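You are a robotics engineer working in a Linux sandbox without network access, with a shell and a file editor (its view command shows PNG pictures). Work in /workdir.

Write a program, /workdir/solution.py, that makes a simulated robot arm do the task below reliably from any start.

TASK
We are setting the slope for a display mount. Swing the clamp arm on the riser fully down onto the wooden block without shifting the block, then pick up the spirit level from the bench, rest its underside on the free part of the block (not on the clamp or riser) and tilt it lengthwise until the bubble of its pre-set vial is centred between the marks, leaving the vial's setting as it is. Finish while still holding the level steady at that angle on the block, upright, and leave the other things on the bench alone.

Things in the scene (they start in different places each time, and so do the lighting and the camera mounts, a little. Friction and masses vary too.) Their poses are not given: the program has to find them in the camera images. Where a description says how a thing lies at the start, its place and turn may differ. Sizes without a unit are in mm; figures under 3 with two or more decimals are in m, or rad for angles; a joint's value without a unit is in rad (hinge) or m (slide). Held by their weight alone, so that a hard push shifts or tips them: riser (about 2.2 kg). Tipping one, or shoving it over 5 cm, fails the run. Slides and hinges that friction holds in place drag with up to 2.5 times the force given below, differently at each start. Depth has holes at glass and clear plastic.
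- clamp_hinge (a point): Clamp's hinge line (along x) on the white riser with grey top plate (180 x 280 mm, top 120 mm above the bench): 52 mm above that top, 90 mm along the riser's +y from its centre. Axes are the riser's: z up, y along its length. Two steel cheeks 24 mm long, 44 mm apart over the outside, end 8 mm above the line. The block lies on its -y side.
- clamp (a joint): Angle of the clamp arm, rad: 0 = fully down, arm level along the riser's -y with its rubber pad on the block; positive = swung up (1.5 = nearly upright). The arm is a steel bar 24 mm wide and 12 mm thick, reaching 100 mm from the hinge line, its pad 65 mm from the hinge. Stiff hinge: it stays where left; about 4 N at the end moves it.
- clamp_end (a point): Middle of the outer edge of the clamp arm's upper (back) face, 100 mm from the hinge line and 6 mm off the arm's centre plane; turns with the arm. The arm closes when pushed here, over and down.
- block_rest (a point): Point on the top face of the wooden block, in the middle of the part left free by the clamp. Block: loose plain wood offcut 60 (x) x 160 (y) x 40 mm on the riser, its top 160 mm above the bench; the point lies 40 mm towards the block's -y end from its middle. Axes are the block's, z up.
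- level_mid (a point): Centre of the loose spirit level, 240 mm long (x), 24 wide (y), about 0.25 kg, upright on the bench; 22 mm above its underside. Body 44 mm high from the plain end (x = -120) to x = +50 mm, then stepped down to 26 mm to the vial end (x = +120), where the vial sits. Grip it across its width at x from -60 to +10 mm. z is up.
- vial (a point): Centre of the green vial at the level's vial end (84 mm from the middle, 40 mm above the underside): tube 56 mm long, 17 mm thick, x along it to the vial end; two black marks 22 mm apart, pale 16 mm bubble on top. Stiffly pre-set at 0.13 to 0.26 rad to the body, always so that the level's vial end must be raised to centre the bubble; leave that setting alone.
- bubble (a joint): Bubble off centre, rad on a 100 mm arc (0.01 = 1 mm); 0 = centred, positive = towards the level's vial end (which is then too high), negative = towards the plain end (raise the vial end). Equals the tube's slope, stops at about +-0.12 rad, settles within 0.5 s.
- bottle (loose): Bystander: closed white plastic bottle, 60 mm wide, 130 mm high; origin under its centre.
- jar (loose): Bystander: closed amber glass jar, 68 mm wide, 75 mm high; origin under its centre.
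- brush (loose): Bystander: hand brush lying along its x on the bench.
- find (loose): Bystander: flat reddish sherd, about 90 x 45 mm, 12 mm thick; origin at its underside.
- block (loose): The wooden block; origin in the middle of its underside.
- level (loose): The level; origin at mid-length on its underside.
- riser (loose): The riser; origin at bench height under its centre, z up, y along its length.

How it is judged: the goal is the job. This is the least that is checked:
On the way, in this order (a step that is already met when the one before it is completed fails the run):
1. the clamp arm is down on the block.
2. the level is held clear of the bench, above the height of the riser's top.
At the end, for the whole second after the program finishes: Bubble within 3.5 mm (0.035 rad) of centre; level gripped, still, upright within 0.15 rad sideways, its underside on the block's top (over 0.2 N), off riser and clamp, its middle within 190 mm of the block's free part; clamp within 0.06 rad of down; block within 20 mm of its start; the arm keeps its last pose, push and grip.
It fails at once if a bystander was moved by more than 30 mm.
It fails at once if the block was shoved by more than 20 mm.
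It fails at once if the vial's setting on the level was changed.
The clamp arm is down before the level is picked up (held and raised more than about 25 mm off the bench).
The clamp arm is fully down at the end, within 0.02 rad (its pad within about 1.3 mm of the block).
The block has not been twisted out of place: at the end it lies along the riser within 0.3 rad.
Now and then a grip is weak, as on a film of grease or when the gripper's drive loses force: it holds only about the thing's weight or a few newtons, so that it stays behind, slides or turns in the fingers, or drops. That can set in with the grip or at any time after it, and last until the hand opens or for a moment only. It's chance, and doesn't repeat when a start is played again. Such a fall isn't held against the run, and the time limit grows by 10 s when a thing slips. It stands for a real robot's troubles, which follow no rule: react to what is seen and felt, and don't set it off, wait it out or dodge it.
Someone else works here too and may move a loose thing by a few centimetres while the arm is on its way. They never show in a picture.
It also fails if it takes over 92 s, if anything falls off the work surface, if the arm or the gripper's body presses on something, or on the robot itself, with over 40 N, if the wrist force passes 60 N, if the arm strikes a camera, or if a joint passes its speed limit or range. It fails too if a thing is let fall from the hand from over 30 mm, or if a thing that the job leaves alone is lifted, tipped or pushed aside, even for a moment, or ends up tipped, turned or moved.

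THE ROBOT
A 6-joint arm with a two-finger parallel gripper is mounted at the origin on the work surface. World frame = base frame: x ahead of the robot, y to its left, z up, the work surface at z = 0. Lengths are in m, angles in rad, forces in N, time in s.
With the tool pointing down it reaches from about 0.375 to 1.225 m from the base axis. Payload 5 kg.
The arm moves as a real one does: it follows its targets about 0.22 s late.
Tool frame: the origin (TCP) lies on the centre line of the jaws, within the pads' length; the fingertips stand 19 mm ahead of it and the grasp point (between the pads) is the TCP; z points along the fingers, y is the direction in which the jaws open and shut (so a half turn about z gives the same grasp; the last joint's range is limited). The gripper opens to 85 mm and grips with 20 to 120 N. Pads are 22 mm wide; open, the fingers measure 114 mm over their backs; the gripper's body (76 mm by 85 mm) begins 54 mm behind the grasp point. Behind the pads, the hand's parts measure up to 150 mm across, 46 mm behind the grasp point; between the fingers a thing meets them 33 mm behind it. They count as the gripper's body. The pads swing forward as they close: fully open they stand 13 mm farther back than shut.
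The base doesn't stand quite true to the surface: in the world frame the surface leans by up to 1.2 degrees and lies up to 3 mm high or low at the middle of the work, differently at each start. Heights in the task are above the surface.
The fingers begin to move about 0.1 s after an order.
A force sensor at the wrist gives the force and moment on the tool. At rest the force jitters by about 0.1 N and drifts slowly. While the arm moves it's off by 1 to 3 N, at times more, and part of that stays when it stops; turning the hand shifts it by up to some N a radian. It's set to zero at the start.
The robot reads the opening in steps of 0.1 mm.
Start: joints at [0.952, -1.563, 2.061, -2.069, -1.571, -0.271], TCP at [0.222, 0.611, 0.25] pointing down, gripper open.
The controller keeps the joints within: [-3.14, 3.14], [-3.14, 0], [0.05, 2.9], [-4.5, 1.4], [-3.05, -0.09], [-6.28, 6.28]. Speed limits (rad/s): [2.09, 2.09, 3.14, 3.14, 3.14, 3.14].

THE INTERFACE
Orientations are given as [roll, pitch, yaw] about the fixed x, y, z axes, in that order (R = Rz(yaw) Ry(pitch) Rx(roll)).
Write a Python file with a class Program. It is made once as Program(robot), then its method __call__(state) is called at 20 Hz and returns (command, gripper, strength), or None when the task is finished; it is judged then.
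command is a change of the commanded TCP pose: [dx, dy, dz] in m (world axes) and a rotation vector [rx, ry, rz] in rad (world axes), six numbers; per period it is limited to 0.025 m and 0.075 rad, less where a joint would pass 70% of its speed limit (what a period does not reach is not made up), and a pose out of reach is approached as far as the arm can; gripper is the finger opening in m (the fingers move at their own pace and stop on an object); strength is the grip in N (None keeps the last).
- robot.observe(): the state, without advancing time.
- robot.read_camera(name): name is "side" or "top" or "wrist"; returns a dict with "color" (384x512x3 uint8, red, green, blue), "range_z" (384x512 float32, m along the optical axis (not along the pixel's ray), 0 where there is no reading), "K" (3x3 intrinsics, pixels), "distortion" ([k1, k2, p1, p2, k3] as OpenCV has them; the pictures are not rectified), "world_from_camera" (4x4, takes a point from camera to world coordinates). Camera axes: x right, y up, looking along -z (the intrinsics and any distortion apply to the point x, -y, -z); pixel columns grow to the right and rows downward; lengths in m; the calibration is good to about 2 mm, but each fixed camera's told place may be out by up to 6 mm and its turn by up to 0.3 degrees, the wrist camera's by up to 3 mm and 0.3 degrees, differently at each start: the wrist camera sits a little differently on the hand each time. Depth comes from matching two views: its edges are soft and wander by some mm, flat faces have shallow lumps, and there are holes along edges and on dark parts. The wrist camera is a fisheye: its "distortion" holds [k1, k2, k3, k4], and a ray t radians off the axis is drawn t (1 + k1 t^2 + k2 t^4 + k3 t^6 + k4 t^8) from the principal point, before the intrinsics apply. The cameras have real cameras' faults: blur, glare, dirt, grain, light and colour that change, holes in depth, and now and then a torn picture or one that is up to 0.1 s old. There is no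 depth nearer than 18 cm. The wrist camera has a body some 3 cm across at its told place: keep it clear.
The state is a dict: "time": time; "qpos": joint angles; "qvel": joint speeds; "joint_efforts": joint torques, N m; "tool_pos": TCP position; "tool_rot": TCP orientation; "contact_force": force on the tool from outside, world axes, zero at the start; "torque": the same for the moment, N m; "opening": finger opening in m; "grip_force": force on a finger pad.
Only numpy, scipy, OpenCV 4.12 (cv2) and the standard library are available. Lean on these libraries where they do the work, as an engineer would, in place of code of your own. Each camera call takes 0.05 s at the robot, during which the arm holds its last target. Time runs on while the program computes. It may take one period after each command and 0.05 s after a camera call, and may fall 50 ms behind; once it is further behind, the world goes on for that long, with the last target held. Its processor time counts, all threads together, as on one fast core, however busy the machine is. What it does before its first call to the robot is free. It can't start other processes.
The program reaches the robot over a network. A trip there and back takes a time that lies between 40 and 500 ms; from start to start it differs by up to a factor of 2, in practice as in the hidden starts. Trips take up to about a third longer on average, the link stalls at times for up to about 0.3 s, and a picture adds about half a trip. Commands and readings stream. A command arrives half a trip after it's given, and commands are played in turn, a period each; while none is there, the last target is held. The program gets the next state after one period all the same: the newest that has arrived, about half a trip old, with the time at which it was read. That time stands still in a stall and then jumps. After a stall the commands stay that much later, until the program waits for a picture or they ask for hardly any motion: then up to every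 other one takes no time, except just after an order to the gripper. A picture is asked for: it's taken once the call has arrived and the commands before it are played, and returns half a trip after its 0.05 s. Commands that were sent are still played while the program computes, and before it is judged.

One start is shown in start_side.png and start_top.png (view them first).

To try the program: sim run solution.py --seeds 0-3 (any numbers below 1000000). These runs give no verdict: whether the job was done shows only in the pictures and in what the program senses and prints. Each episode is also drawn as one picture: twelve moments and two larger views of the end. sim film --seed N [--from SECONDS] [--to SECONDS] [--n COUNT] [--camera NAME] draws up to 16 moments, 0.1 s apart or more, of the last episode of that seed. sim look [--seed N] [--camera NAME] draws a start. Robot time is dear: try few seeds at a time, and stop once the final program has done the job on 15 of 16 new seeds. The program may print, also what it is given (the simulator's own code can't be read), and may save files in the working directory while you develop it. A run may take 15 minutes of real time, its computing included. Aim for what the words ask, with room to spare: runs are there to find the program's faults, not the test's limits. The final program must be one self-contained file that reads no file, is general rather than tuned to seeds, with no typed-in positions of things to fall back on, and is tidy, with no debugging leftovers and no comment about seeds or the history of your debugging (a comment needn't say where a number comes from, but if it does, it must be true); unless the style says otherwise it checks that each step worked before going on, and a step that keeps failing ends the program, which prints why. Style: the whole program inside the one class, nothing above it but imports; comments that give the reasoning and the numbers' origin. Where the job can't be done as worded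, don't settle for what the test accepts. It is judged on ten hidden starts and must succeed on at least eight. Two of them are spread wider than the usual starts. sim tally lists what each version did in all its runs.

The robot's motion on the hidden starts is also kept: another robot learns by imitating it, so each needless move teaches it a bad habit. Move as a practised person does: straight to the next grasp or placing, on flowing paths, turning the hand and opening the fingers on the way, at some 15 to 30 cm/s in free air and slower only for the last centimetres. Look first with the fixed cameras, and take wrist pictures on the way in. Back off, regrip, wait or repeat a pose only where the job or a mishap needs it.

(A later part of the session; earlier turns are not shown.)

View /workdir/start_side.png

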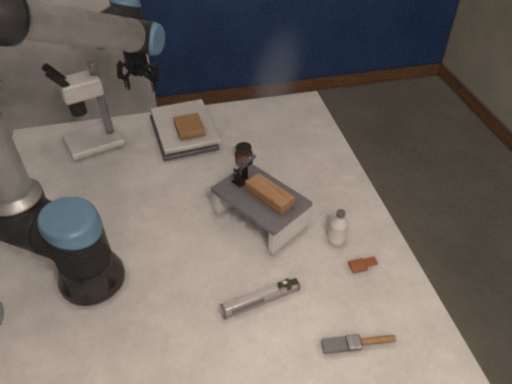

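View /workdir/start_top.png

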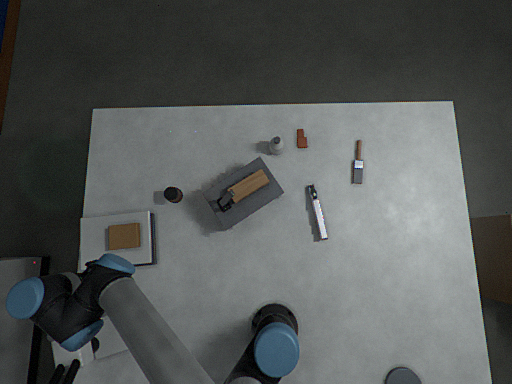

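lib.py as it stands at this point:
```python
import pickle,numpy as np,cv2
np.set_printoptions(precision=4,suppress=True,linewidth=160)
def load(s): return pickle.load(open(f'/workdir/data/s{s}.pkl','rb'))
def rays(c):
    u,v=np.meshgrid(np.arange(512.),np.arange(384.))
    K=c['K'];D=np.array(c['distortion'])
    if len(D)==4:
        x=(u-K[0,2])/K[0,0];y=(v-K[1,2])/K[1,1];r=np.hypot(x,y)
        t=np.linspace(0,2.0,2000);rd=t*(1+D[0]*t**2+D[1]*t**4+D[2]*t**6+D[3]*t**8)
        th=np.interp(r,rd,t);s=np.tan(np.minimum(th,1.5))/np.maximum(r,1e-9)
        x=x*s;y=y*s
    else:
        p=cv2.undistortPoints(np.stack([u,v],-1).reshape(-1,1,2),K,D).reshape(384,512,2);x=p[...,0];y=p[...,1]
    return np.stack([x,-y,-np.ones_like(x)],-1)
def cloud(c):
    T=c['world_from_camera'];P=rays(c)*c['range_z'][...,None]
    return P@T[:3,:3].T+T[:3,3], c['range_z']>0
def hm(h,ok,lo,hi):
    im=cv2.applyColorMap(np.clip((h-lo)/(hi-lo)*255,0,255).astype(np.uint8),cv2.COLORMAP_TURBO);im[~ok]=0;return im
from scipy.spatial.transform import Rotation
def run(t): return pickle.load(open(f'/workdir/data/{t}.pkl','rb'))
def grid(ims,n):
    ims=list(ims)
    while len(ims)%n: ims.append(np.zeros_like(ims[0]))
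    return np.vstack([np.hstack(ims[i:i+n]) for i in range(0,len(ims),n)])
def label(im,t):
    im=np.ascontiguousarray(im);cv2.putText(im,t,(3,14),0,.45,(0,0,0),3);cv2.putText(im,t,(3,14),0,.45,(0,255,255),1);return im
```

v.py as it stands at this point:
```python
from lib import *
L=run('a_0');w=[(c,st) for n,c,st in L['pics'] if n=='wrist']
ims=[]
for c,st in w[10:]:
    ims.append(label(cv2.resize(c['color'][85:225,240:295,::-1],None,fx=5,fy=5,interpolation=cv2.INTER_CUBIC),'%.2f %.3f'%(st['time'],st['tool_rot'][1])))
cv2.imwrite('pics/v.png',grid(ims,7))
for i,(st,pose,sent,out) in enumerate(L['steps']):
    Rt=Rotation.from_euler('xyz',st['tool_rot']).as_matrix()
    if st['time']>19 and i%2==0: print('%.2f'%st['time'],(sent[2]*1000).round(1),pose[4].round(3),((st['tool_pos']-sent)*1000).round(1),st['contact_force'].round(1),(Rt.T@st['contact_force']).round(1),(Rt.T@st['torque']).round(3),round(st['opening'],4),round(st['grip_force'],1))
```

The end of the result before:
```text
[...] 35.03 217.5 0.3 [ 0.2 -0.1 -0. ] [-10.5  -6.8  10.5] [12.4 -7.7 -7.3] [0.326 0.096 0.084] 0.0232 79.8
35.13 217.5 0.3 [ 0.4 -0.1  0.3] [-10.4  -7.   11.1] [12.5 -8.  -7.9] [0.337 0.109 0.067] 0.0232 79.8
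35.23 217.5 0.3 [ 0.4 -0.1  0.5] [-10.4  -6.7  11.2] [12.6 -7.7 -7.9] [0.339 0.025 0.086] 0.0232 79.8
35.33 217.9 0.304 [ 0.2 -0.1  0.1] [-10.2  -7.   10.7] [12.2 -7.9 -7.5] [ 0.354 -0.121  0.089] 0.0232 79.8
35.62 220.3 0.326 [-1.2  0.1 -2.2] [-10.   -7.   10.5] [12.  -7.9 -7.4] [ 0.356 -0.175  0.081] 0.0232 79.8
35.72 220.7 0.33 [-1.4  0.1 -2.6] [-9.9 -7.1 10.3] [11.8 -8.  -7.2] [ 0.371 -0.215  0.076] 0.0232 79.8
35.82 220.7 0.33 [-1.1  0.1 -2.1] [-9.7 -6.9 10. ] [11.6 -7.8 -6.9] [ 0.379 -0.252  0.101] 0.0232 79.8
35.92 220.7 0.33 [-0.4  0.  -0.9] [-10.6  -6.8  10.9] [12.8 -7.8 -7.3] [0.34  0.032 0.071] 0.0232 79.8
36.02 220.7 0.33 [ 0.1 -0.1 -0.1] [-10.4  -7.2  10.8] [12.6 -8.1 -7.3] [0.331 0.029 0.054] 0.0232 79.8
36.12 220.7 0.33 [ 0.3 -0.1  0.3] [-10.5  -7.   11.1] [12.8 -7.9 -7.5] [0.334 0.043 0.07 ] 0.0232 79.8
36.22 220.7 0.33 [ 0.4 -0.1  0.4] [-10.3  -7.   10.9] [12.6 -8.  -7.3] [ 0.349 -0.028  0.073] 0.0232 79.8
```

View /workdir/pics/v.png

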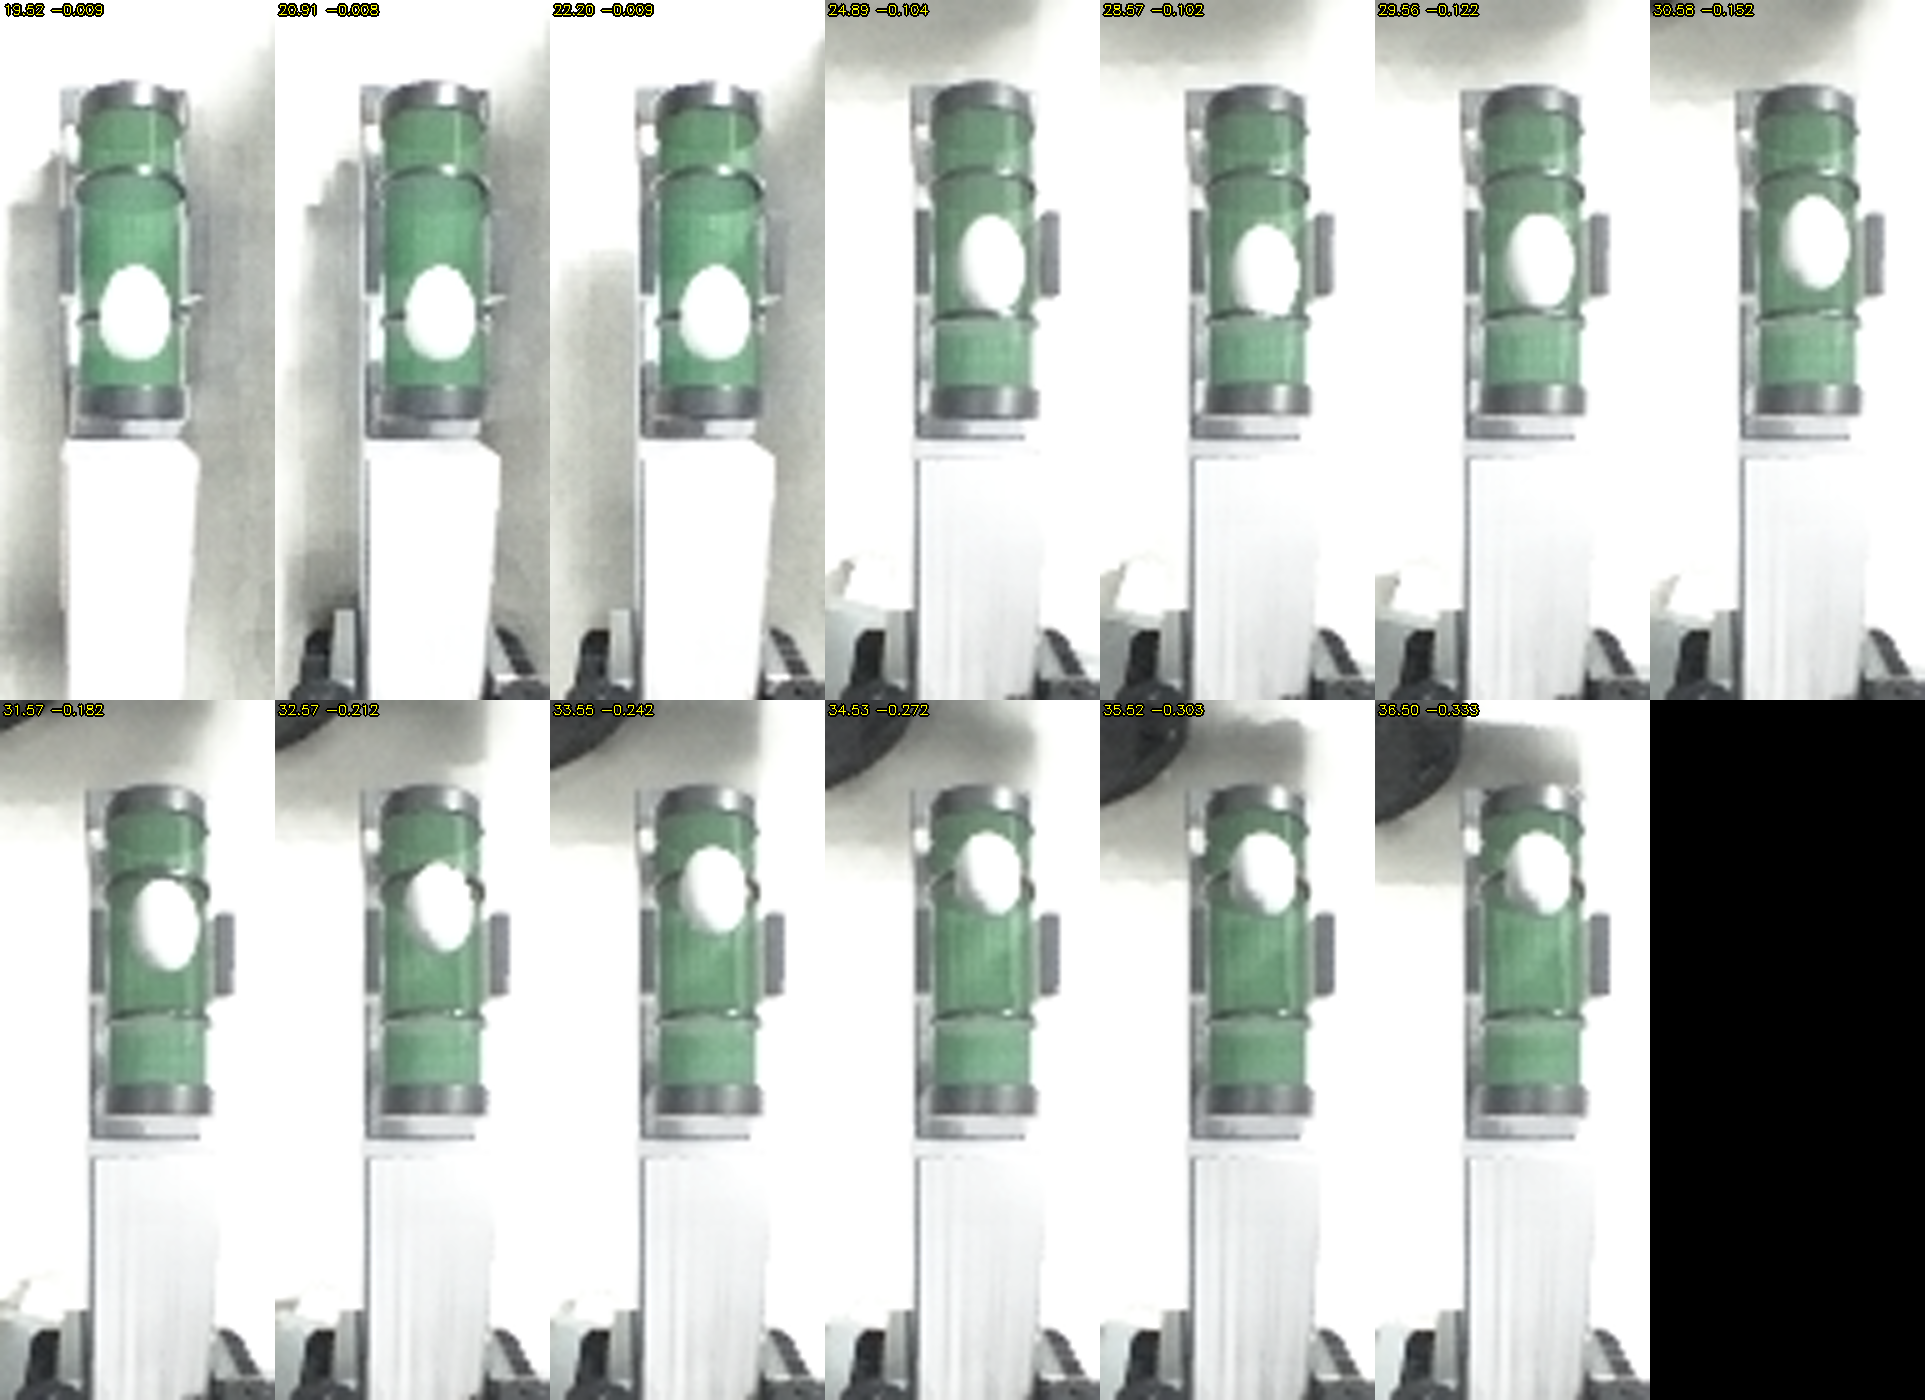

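```bash
cd /workdir; cat > per.py <<'E'
from types import SimpleNamespace
import cv2
import numpy as np
from scipy import optimize
from scipy.special import expit
from scipy.spatial.transform import Rotation

class Program:
    def __init__(self, robot):
        self.robot=robot; self.rays={}; self.lean=Rotation.identity(); self.origin=np.zeros(3)

    @staticmethod
    def to_local(frame, points):
        c, s = np.cos(frame[2]), np.sin(frame[2])
        return (points[..., :2] - frame[:2]) @ np.array([[c, -s], [s, c]])

    @staticmethod
    def from_local(frame, x, y):
        c, s = np.cos(frame[2]), np.sin(frame[2])
        return np.array([frame[0] + c * x - s * y, frame[1] + s * x + c * y])

    def picture(self, name):
        shot = self.robot.read_camera(name)
        pose = shot["world_from_camera"]
        back = self.lean.inv()
        return SimpleNamespace(
            name=name, color=shot["color"], depth=shot["range_z"], K=shot["K"],
            lens=np.array(shot["distortion"], float), eye=back.apply(pose[:3, 3] - self.origin),
            axes=back.as_matrix() @ pose[:3, :3] * [1, -1, -1])

    def project(self, view, points):
        local = ((points - view.eye) @ view.axes).reshape(-1, 1, 3)
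        model = cv2.fisheye if view.name == "wrist" else cv2
        pixels = model.projectPoints(local, np.zeros(3), np.zeros(3), view.K, view.lens)[0]
        return pixels.reshape(*points.shape[:-1], 2).astype(np.float32)

    def sample(self, view, points):
        return cv2.remap(view.color, self.project(view, points), None, cv2.INTER_CUBIC).astype(np.float32)

    def scan(self, name):
        view = self.picture(name)
        if name not in self.rays:
            pixels = np.indices(view.depth.shape, float)[::-1].reshape(2, -1).T.reshape(-1, 1, 2)
            model = cv2.fisheye if name == "wrist" else cv2
            flat = model.undistortPoints(np.ascontiguousarray(pixels), view.K, view.lens).reshape(-1, 2)
            self.rays[name] = np.c_[flat, np.ones(len(flat))]
        known = np.flatnonzero(view.depth)
        points = (self.rays[name][known] * view.depth.ravel()[known, None]) @ view.axes.T + view.eye
        x, y, z = points.T
        points = points[(x > 0.15) & (x < 1.05) & (abs(y) < 0.7) & (z > -0.05) & (z < 0.3)]
        few = points[::max(1, len(points) // 4000)]
        terms = np.c_[few[:, :2], np.ones(len(few))]
        miss = few[:, 2]
        for band in (0.03, 0.015, 0.008, 0.008):
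            near = abs(miss) < band
            view.plane = np.linalg.lstsq(terms[near], few[near, 2], rcond=None)[0]
            miss = few[:, 2] - terms @ view.plane
        points[:, 2] -= points[:, :2] @ view.plane[:2] + view.plane[2]
        view.eye[2] -= view.eye[:2] @ view.plane[:2] + view.plane[2]
        view.axes[2] -= view.plane[:2] @ view.axes[:2]
        view.points = points
        return view

    @staticmethod
    def slice_at(view, points, height, drop):
        along = np.minimum(1, (view.eye[2] - height) / (view.eye[2] - points[:, 2]))
        xy = view.eye[:2] + (points[:, :2] - view.eye[:2]) * along[:, None]
        return xy, np.where(points[:, 2] > height - drop, 1.0, -1.0)

    def cover(self, frame, xy, half, soft):
        return expit((half - abs(self.to_local(frame, xy))) / soft).prod(axis=-1)

    def find_rectangle(self, xy, solid, half, yaws, cell):
        corner = xy.min(axis=0)
        index = ((xy - corner) / cell).astype(int)
        shape = index.max(axis=0) + 1
        flat = np.ravel_multi_index(index.T, shape)
        votes = np.sign(np.bincount(flat, solid, shape.prod())).reshape(shape).astype(np.float32)
        rim = 0.02
        n = int((np.hypot(*half) + rim) / cell)
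        grid = (np.indices((2 * n + 1, 2 * n + 1)).transpose(1, 2, 0) - n) * cell
        best = (-np.inf, None)
        for yaw in yaws:
            outside = (abs(self.to_local([0, 0, yaw], grid)) - half).max(axis=-1)
            inner, outer = outside < 0, (outside >= 0) & (outside < rim)
            kernel = (inner / inner.sum() - outer / outer.sum()).astype(np.float32) / 2
            _, score, _, (j, i) = cv2.minMaxLoc(cv2.filter2D(votes, -1, kernel, borderType=cv2.BORDER_CONSTANT))
            if score > best[0]:
                best = (score, np.r_[corner + (np.array([i, j]) + 0.5) * cell, yaw])
        score, frame = best
        edge = np.flatnonzero(abs((abs(self.to_local(frame, xy)) - half).max(axis=1)) < rim)
        edge = edge[::1 + len(edge) // 2500]
        xy, solid = xy[edge], solid[edge]
        fit = optimize.least_squares(lambda f: 2 * self.cover(f, xy, half, 0.003) - 1 - solid, frame,
                                     x_scale=[0.01, 0.01, 0.1], ftol=1e-3, max_nfev=12)
        return fit.x, score

    def find_riser(self, view, near=None):
        points = view.points
        yaws = np.arange(0, np.pi, 0.1)
        if near is not None:
            points = points[(abs(self.to_local(near, points)) < [0.22, 0.27]).all(axis=1)]
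            yaws = near[2] + np.linspace(-0.3, 0.3, 7)
        riser, score = self.find_rectangle(*self.slice_at(view, points, 0.12, 0.02), np.array([0.09, 0.14]), yaws, 0.01)
        local = self.to_local(riser, points)
        tall = (points[:, 2] > 0.172) & (abs(local) < [0.035, 0.14]).all(axis=1)
        if near is None and tall.any() and local[tall, 1].mean() < 0:
            riser[2] -= np.pi
        return riser, score

    def clamp_angle(self, view, riser):
        x, y = self.to_local(riser, view.points).T
        out, up = 0.09 - y, view.points[:, 2] - 0.172
        radius = np.hypot(out, up)
        arm = (abs(x) < 0.02) & (up > 0) & (radius > 0.045) & (radius < 0.11)
        if arm.sum()<8: return None
        return np.percentile(np.arctan2(up[arm], out[arm]) - 0.006 / radius[arm], 75)

    def find_block(self, view, riser):
        local = self.to_local(riser, view.points)
        points = view.points[(abs(local) < [0.09, 0.14]).all(axis=1) & (local[:, 1] < 0.02) & (view.points[:, 2] < 0.172)]
        block, score = self.find_rectangle(*self.slice_at(view, points, 0.16, 0.017), np.array([0.03, 0.08]), riser[2] + np.linspace(-0.2, 0.2, 5), 0.005)
        return block, score

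    def find_level(self, view, riser):
        points = view.points
        points = points[(points[:, 2] < 0.065) & (abs(self.to_local(riser, points)) > [0.10, 0.15]).any(axis=1)]
        level, score = self.find_rectangle(*self.slice_at(view, points, 0.044, 0.022), np.array([0.12, 0.013]), np.arange(0, np.pi, 0.1), 0.007)
        along, across = np.meshgrid(np.linspace(0.06, 0.11, 20), np.linspace(-0.008, 0.008, 5))
        shade = [np.percentile(self.sample(view, np.dstack([*self.from_local(level, end * along, across), np.full_like(along, 0.042)])).mean(axis=2), 30) for end in (1, -1)]
        if shade[0] > shade[1]:
            level[2] -= np.pi
        return level, score, shade
E
cat > v.py <<'E'
from lib import *
import per,time
cv2.setNumThreads(1)
class R:
    def read_camera(s,n): return s.d[s.k]
r=R();p=per.Program(r);ims=[]
def draw(v,im,f,hx,hy,z,col):
    c=np.array([[*p.from_local(f,a*hx,b*hy),z] for a,b in [(1,1),(1,-1),(-1,-1),(-1,1)]]);c=np.vstack([np.linspace(c[i],c[(i+1)%4],8) for i in range(4)])
    cv2.polylines(im,[((p.project(v,c)+.5)*3-.5).round().astype(np.int32)],True,col,1)
for s in range(12):
    r.d=load(s)
    for k in ['top','top2','side']:
        r.k=k;t=[time.process_time()];v=p.scan(k.rstrip('2'));t+=[time.process_time()];Ri,sc=p.find_riser(v);t+=[time.process_time()];a=p.clamp_angle(v,Ri);B,sb=p.find_block(v,Ri);t+=[time.process_time()];L,sl,sh=p.find_level(v,Ri);t+=[time.process_time()]
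        print(s,k.ljust(5),Ri,'%.2f'%sc,a and round(a,2),p.to_local(Ri,B),'%.2f %.2f'%(B[2]-Ri[2],sb),L,'%.2f'%sl,np.round(sh),(np.diff(t)*1000).round())
        if k=='top':
            im=cv2.resize(v.color[...,::-1],None,fx=3,fy=3,interpolation=cv2.INTER_CUBIC)
            draw(v,im,Ri,.09,.14,.12,(0,0,255));draw(v,im,B,.03,.08,.16,(0,255,0));draw(v,im,L,.12,.012,.044,(255,0,255));draw(v,im,np.r_[p.from_local(L,.084,0),L[2]],.028,.02,.044,(0,255,255))
            ims.append(im[360:780,450:1170])
cv2.imwrite('pics/v.png',grid(ims,3))
L=run('a_0');w=[c for n,c,st in L['pics'] if n=='wrist'];r.d=dict(enumerate(w))
for r.k in range(3):
    t=[time.process_time()];v=p.scan('wrist');t+=[time.process_time()];Ri,sc=p.find_riser(v,np.array([.54,.13,-.35]));t+=[time.process_time()];print(Ri,sc,p.clamp_angle(v,Ri),v.plane,p.find_block(v,Ri),np.diff(t))
E
OMP_NUM_THREADS=1 python3 v.py
```

View /workdir/pics/v.png

```text
0 top   [ 0.5419  0.1284 -0.3423] 0.90 1.06 [ 0.0012 -0.0233] 0.03 0.65 [ 0.5541 -0.1251  2.6172] 0.73 [ 54. 116.] [39. 43.  9. 55.]
0 top2  [ 0.5414  0.1276 -0.3444] 0.88 1.07 [ 0.0031 -0.0207] 0.05 0.65 [ 0.5534 -0.1256  2.5997] 0.72 [ 52. 106.] [17. 41.  9. 55.]
0 side  [ 0.5307  0.1166 -0.3459] 0.83 1.14 [ 0.0055 -0.0282] 0.03 0.57 [ 0.5472 -0.1413  2.6393] 0.67 [ 44. 129.] [29. 46. 11. 56.]
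1 top   [0.6417 0.2251 0.0103] 0.87 1.03 [-0.0045 -0.0301] 0.00 0.67 [ 0.4476 -0.3214 -0.126 ] 0.77 [135.  39.] [17. 37.  9. 52.]
1 top2  [0.6413 0.2265 0.034 ] 0.87 1.04 [-0.0031 -0.0321] -0.04 0.66 [ 0.4485 -0.3215 -0.1149] 0.74 [141.  49.] [13. 39.  9. 51.]
1 side  [0.6465 0.1909 0.0465] 0.77 1.27 [-0.0073 -0.0305] -0.06 0.51 [ 0.4467 -0.3481 -0.1368] 0.75 [105.  42.] [12. 39.  9. 50.]
2 top   [0.6388 0.1431 0.0656] 0.92 0.91 [ 0.0015 -0.0277] -0.04 0.66 [ 0.5502 -0.1591 -0.9607] 0.74 [90. 85.] [13. 38.  9. 53.]
2 top2  [0.6397 0.1423 0.0854] 0.90 0.92 [-0.0001 -0.0265] -0.10 0.63 [ 0.5505 -0.1576 -0.9823] 0.72 [90. 79.] [14. 41.  9. 52.]
2 side  [0.6403 0.1359 0.0677] 0.77 0.99 [-0.0051 -0.0333] 0.01 0.59 [ 0.5504 -0.1621 -0.9934] 0.70 [254.  50.] [10. 41. 10. 55.]
3 top   [0.6043 0.1423 0.2257] 0.89 1.17 [-0.0087 -0.033 ] -0.02 0.66 [ 0.532  -0.2183 -2.3853] 0.74 [103.  73.] [11. 40.  9. 51.]
3 top2  [0.6053 0.1414 0.2062] 0.90 1.22 [-0.0088 -0.0318] -0.03 0.67 [ 0.5312 -0.2177 -2.3712] 0.85 [103.  74.] [13. 42.  9. 50.]
3 side  [0.6036 0.1314 0.2163] 0.73 1.26 [-0.0108 -0.0339] 0.03 0.59 [ 0.5293 -0.2294 -2.3764] 0.76 [90. 55.] [11. 44. 11. 54.]
4 top   [ 0.66    0.0658 -0.3867] 0.87 1.26 [-0.0005 -0.0292] -0.04 0.66 [ 0.4984 -0.2819  0.3608] 0.72 [ 48. 146.] [13. 39.  9. 58.]
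4 top2  [ 0.6587  0.0657 -0.3748] 0.85 1.28 [ 0.0004 -0.0293] -0.09 0.63 [ 0.4967 -0.2823  0.3689] 0.75 [ 53. 157.] [17. 40. 10. 52.]
4 side  [ 0.6531  0.06   -0.3934] 0.81 1.5 [ 0.0055 -0.0351] -0.02 0.60 [ 0.4999 -0.2873  0.363 ] 0.78 [ 51. 119.] [18. 45. 11. 55.]
5 top   [0.6316 0.1617 0.0967] 0.90 0.77 [-0.01   -0.0299] -0.02 0.67 [ 0.6296 -0.2809  0.1996] 0.81 [104. 112.] [13. 42.  9. 49.]
5 top2  [0.6312 0.1647 0.0874] 0.89 0.76 [-0.0102 -0.0332] -0.02 0.69 [ 0.6312 -0.2804  0.1833] 0.81 [104. 112.] [14. 41.  8. 51.]
5 side  [0.6321 0.1564 0.0967] 0.77 0.85 [-0.01   -0.0345] -0.05 0.60 [ 0.6354 -0.2894 -2.9311] 0.80 [153.  74.] [14. 42. 10. 53.]
6 top   [0.6536 0.0153 0.055 ] 0.81 1.11 [ 0.0078 -0.029 ] -0.04 0.68 [ 0.5693 -0.3423 -2.3384] 0.72 [81. 60.] [13. 40. 10. 51.]
6 top2  [0.6547 0.0136 0.0426] 0.82 1.11 [ 0.0045 -0.0271] 0.00 0.68 [ 0.5687 -0.3432 -2.3284] 0.75 [79. 57.] [18. 40.  9. 66.]
6 side  [0.6598 0.0092 0.0576] 0.77 1.18 [ 0.0077 -0.0329] -0.08 0.61 [ 0.5725 -0.3467 -2.3132] 0.77 [135.  64.] [11. 43. 10. 53.]
7 top   [0.5694 0.267  0.0906] 0.90 1.15 [-0.0068 -0.0279] 0.06 0.63 [ 0.4239 -0.3394  1.2941] 0.82 [ 44. 111.] [12. 39.  8. 51.]
7 top2  [0.5679 0.2652 0.091 ] 0.88 1.17 [-0.0041 -0.0244] 0.03 0.62 [ 0.4236 -0.3422  1.2863] 0.78 [ 57. 110.] [15. 41.  9. 53.]
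7 side  [0.5667 0.2576 0.1195] 0.75 1.29 [-0.0055 -0.0286] -0.03 0.58 [ 0.4156 -0.3583  1.3241] 0.72 [ 67. 150.] [13. 40.  9. 53.]
8 top   [0.4412 0.3041 0.5671] 0.90 0.84 [ 0.0046 -0.0323] 0.02 0.69 [ 0.4983 -0.2427  1.3961] 0.74 [ 38. 140.] [11. 39.  9. 52.]
8 top2  [0.4418 0.3032 0.5568] 0.89 0.85 [ 0.0062 -0.0291] 0.03 0.69 [ 0.4987 -0.2405  1.4024] 0.80 [ 45. 141.] [14. 39.  9. 51.]
8 side  [0.442  0.2875 0.5675] 0.73 None [ 0.0012 -0.0325] 0.06 0.51 [ 0.493  -0.2587  1.3734] 0.81 [ 78. 138.] [10. 41. 10. 55.]
9 top   [0.6668 0.0163 0.3146] 0.88 0.81 [ 0.0021 -0.027 ] 0.05 0.64 [ 0.4429 -0.2868 -0.5226] 0.82 [131. 127.] [16. 42. 10. 51.]
9 top2  [0.6677 0.0153 0.3087] 0.87 0.8 [ 0.0023 -0.0232] 0.05 0.63 [ 0.4429 -0.2874 -0.5257] 0.79 [134. 126.] [14. 40.  9. 51.]
9 side  [0.6513 0.0138 0.3148] 0.79 None [ 0.0005 -0.0236] 0.04 0.56 [ 0.428  -0.289  -0.5447] 0.76 [86. 71.] [17. 46. 10. 56.]
10 top   [0.6357 0.1842 0.1565] 0.87 0.99 [ 0.0007 -0.0376] 0.02 0.70 [ 0.4682 -0.2774  1.6844] 0.81 [101. 106.] [12. 42. 10. 56.]
10 top2  [0.6359 0.1843 0.1523] 0.88 1.0 [-0.0023 -0.0378] 0.06 0.73 [ 0.466  -0.276   1.6957] 0.78 [109. 113.] [16. 40.  9. 51.]
10 side  [0.632  0.1812 0.1721] 0.75 1.14 [-0.006 -0.039] 0.06 0.59 [ 0.4651 -0.2766 -1.4719] 0.76 [82. 81.] [11. 43.  9. 51.]
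11 top   [0.5168 0.2371 0.0894] 0.91 1.29 [-0.0066 -0.0295] -0.09 0.68 [ 0.4454 -0.1761 -2.1367] 0.74 [201. 103.] [13. 39.  9. 50.]
11 top2  [0.5154 0.2375 0.0867] 0.92 1.25 [-0.0059 -0.0275] -0.06 0.65 [ 0.4466 -0.1759 -2.1557] 0.79 [201. 130.] [14. 39.  9. 53.]
11 side  [0.5203 0.2301 0.1006] 0.79 1.46 [-0.0098 -0.0324] -0.02 0.58 [ 0.4541 -0.1814 -2.1473] 0.78 [119.  79.] [15. 43. 10. 53.]
[ 0.5371  0.1315 -0.3445] 0.6658697724342346 1.0037302827674977 [-0.002   0.0161  0.0023] (array([ 0.5247,  0.0788, -0.3166]), 0.5076571702957153) [0.0334 0.0106]
[ 0.5371  0.1306 -0.3388] 0.6408995985984802 1.01455937134523 [-0.0018  0.0159  0.0025] (array([ 0.5252,  0.0786, -0.3206]), 0.5218103528022766) [0.0039 0.0129]
[ 0.5375  0.1292 -0.3461] 0.7234890460968018 1.008261437478175 [-0.001   0.016   0.0021] (array([ 0.5248,  0.0761, -0.3198]), 0.5109636783599854) [0.0038 0.0107]
```

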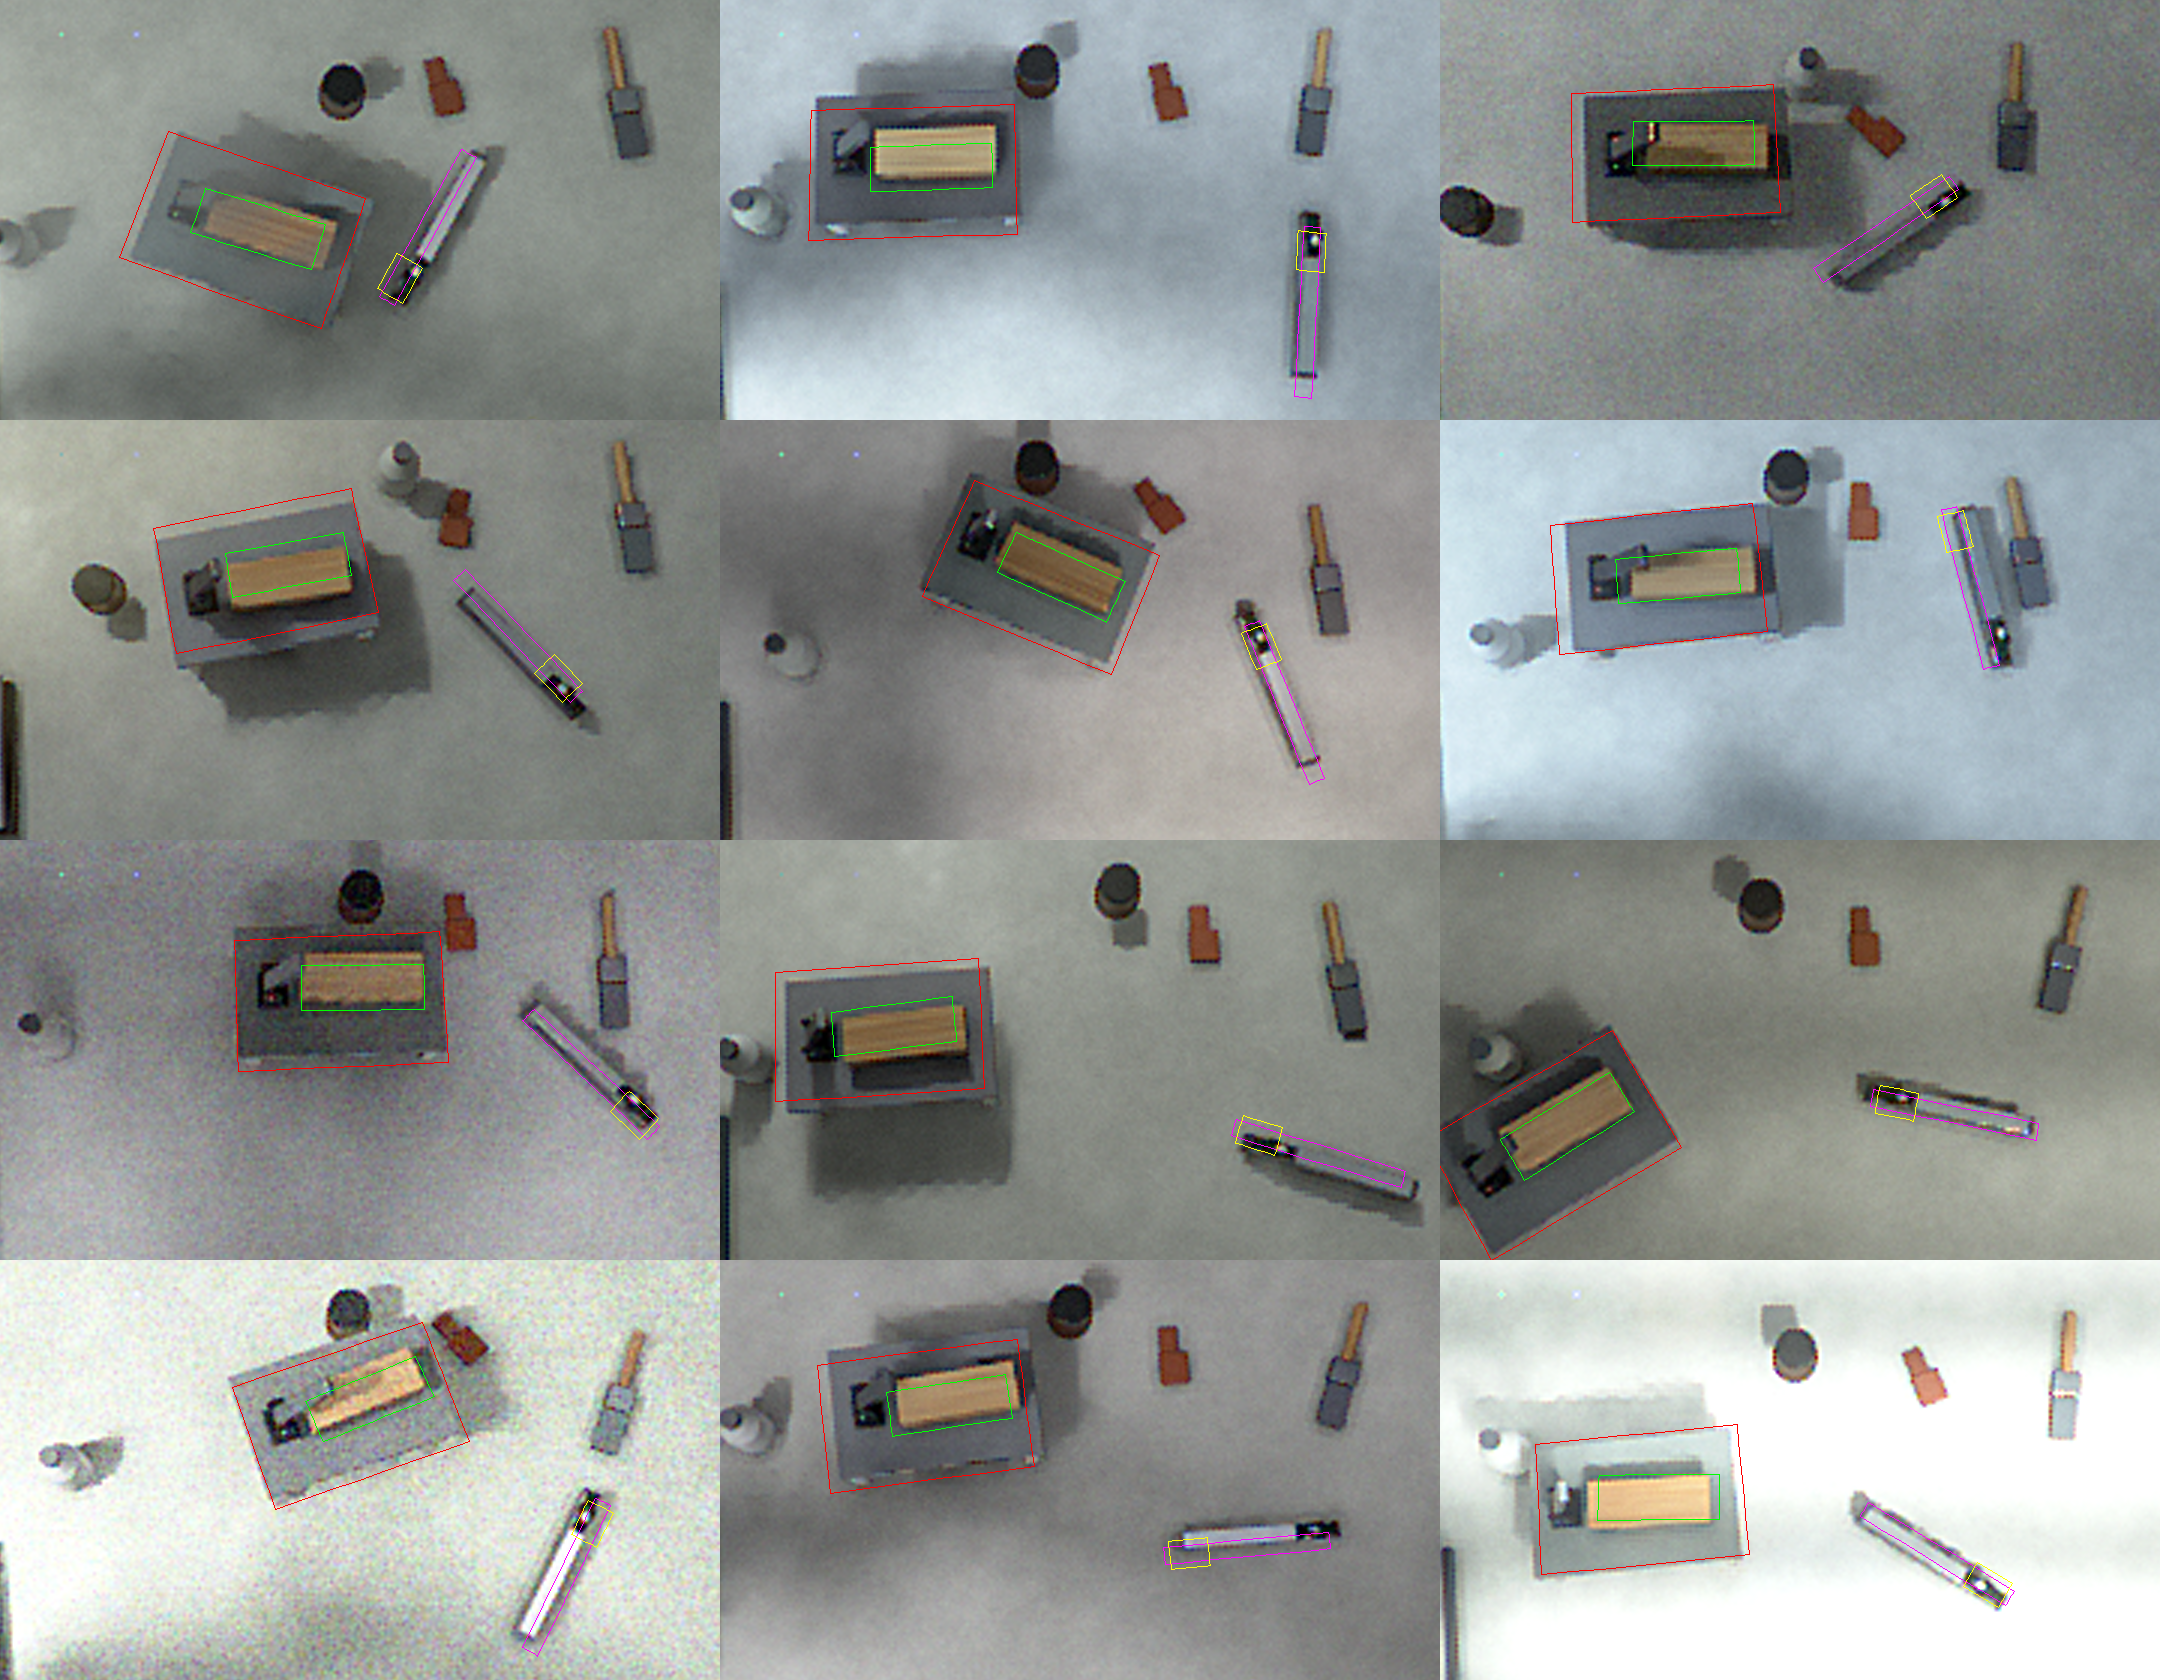

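```bash
cd /workdir; sed -i 's/local = ((points - view.eye) @ view.axes)/local = ((points - view.eye) @ np.linalg.inv(view.axes).T)/' per.py; OMP_NUM_THREADS=1 python3 v.py | cut -c1-8,66-130 | head -36
```

View /workdir/pics/v.png

```text
0 top   3 0.65 [ 0.5541 -0.1251  2.6172] 0.73 [ 27. 152.] [38. 43. 10. 51
0 top2  5 0.65 [ 0.5534 -0.1256  2.5997] 0.72 [ 25. 146.] [16. 44.  9. 50
0 side  3 0.57 [ 0.5472 -0.1413  2.6393] 0.67 [ 47. 111.] [28. 43. 10. 53
1 top   .67 [ 0.4476 -0.3214 -0.126 ] 0.77 [136.  23.] [14. 40.  9. 51.]
1 top2  0.66 [ 0.4485 -0.3215 -0.1149] 0.74 [141.  26.] [14. 41.  9. 51.]
1 side  0.51 [ 0.4467 -0.3481 -0.1368] 0.75 [106.  35.] [11. 43. 10. 54.]
2 top   0.66 [ 0.5502 -0.1591 -0.9607] 0.74 [87.  6.] [11. 38.  9. 50.]
2 top2  0.63 [ 0.5505 -0.1576 -0.9823] 0.72 [83.  7.] [11. 41.  8. 51.]
2 side  .59 [ 0.5504 -0.1621 -0.9934] 0.70 [254.  52.] [10. 43. 10. 50.]
3 top   0.66 [ 0.532  -0.2183 -2.3853] 0.74 [102.  15.] [11. 41.  9. 50.]
3 top2  0.67 [ 0.5312 -0.2177 -2.3712] 0.85 [99. 13.] [14. 39.  9. 53.]
3 side  .59 [ 0.5293 -0.2294 -2.3764] 0.76 [233.  35.] [13. 42. 10. 54.]
4 top   04 0.66 [ 0.4984 -0.2819  0.3608] 0.72 [ 31. 157.] [11. 37.  9. 5
4 top2  09 0.63 [ 0.4967 -0.2823  0.3689] 0.75 [ 31. 166.] [16. 41.  9. 5
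4 side  2 0.60 [ 0.4999 -0.2873  0.363 ] 0.78 [ 46. 110.] [11. 43. 10. 52
5 top   0.67 [ 0.6296 -0.2809 -2.942 ] 0.81 [128.  43.] [11. 39.  8. 50.]
5 top2  0.69 [ 0.6312 -0.2804 -2.9582] 0.81 [129.  43.] [15. 40.  9. 52.]
5 side  0.60 [ 0.6354 -0.2894 -2.9311] 0.80 [144.  62.] [12. 42. 10. 56.]
6 top   0.68 [ 0.5693 -0.3423 -2.3384] 0.72 [131.  24.] [12. 40. 10. 53.]
6 top2  .68 [ 0.5687 -0.3432 -2.3284] 0.75 [123.  21.] [14. 39.  9. 56.]
6 side  0.61 [ 0.5725 -0.3467 -2.3132] 0.77 [135.  55.] [12. 47. 10. 52.]
7 top   .63 [ 0.4239 -0.3394  1.2941] 0.82 [ 17. 117.] [12. 39.  9. 50.]
7 top2  .62 [ 0.4236 -0.3422  1.2863] 0.78 [ 18. 115.] [16. 39.  8. 54.]
7 side  0.58 [ 0.4156 -0.3583 -1.8175] 0.72 [65. 45.] [11. 38. 10. 53.]
8 top   .69 [ 0.4983 -0.2427  1.3961] 0.74 [ 26. 144.] [10. 40.  9. 53.]
8 top2  .69 [ 0.4987 -0.2405  1.4024] 0.80 [ 26. 143.] [11. 39.  9. 51.]
8 side  .51 [ 0.493  -0.2587  1.3734] 0.81 [ 55. 139.] [10. 40.  9. 55.]
9 top   .64 [ 0.4429 -0.2868 -0.5226] 0.82 [242.  31.] [11. 40.  9. 49.]
9 top2  63 [ 0.4429 -0.2874 -0.5257] 0.79 [245.  37.] [15. 39.  8. 50.]
9 side  .56 [ 0.428  -0.289  -0.5447] 0.76 [146.  40.] [11. 43. 10. 52.]
10 top  0.70 [ 0.4682 -0.2774 -1.4572] 0.81 [164.  13.] [11. 38.  9. 55.]
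10 top2 .73 [ 0.466  -0.276  -1.4459] 0.78 [133.  13.] [16. 38.  8. 55.]
10 side 59 [ 0.4651 -0.2766 -1.4719] 0.76 [93. 39.] [15. 59. 13. 62.]
11 top   0.68 [ 0.4454 -0.1761 -2.1367] 0.74 [208.  92.] [12. 41.  9. 51.
11 top2  0.65 [ 0.4466 -0.1759 -2.1557] 0.79 [241. 128.] [14. 41.  9. 51.
11 side  0.58 [ 0.4541 -0.1814 -2.1473] 0.78 [132.  74.] [11. 39.  9. 53.
```

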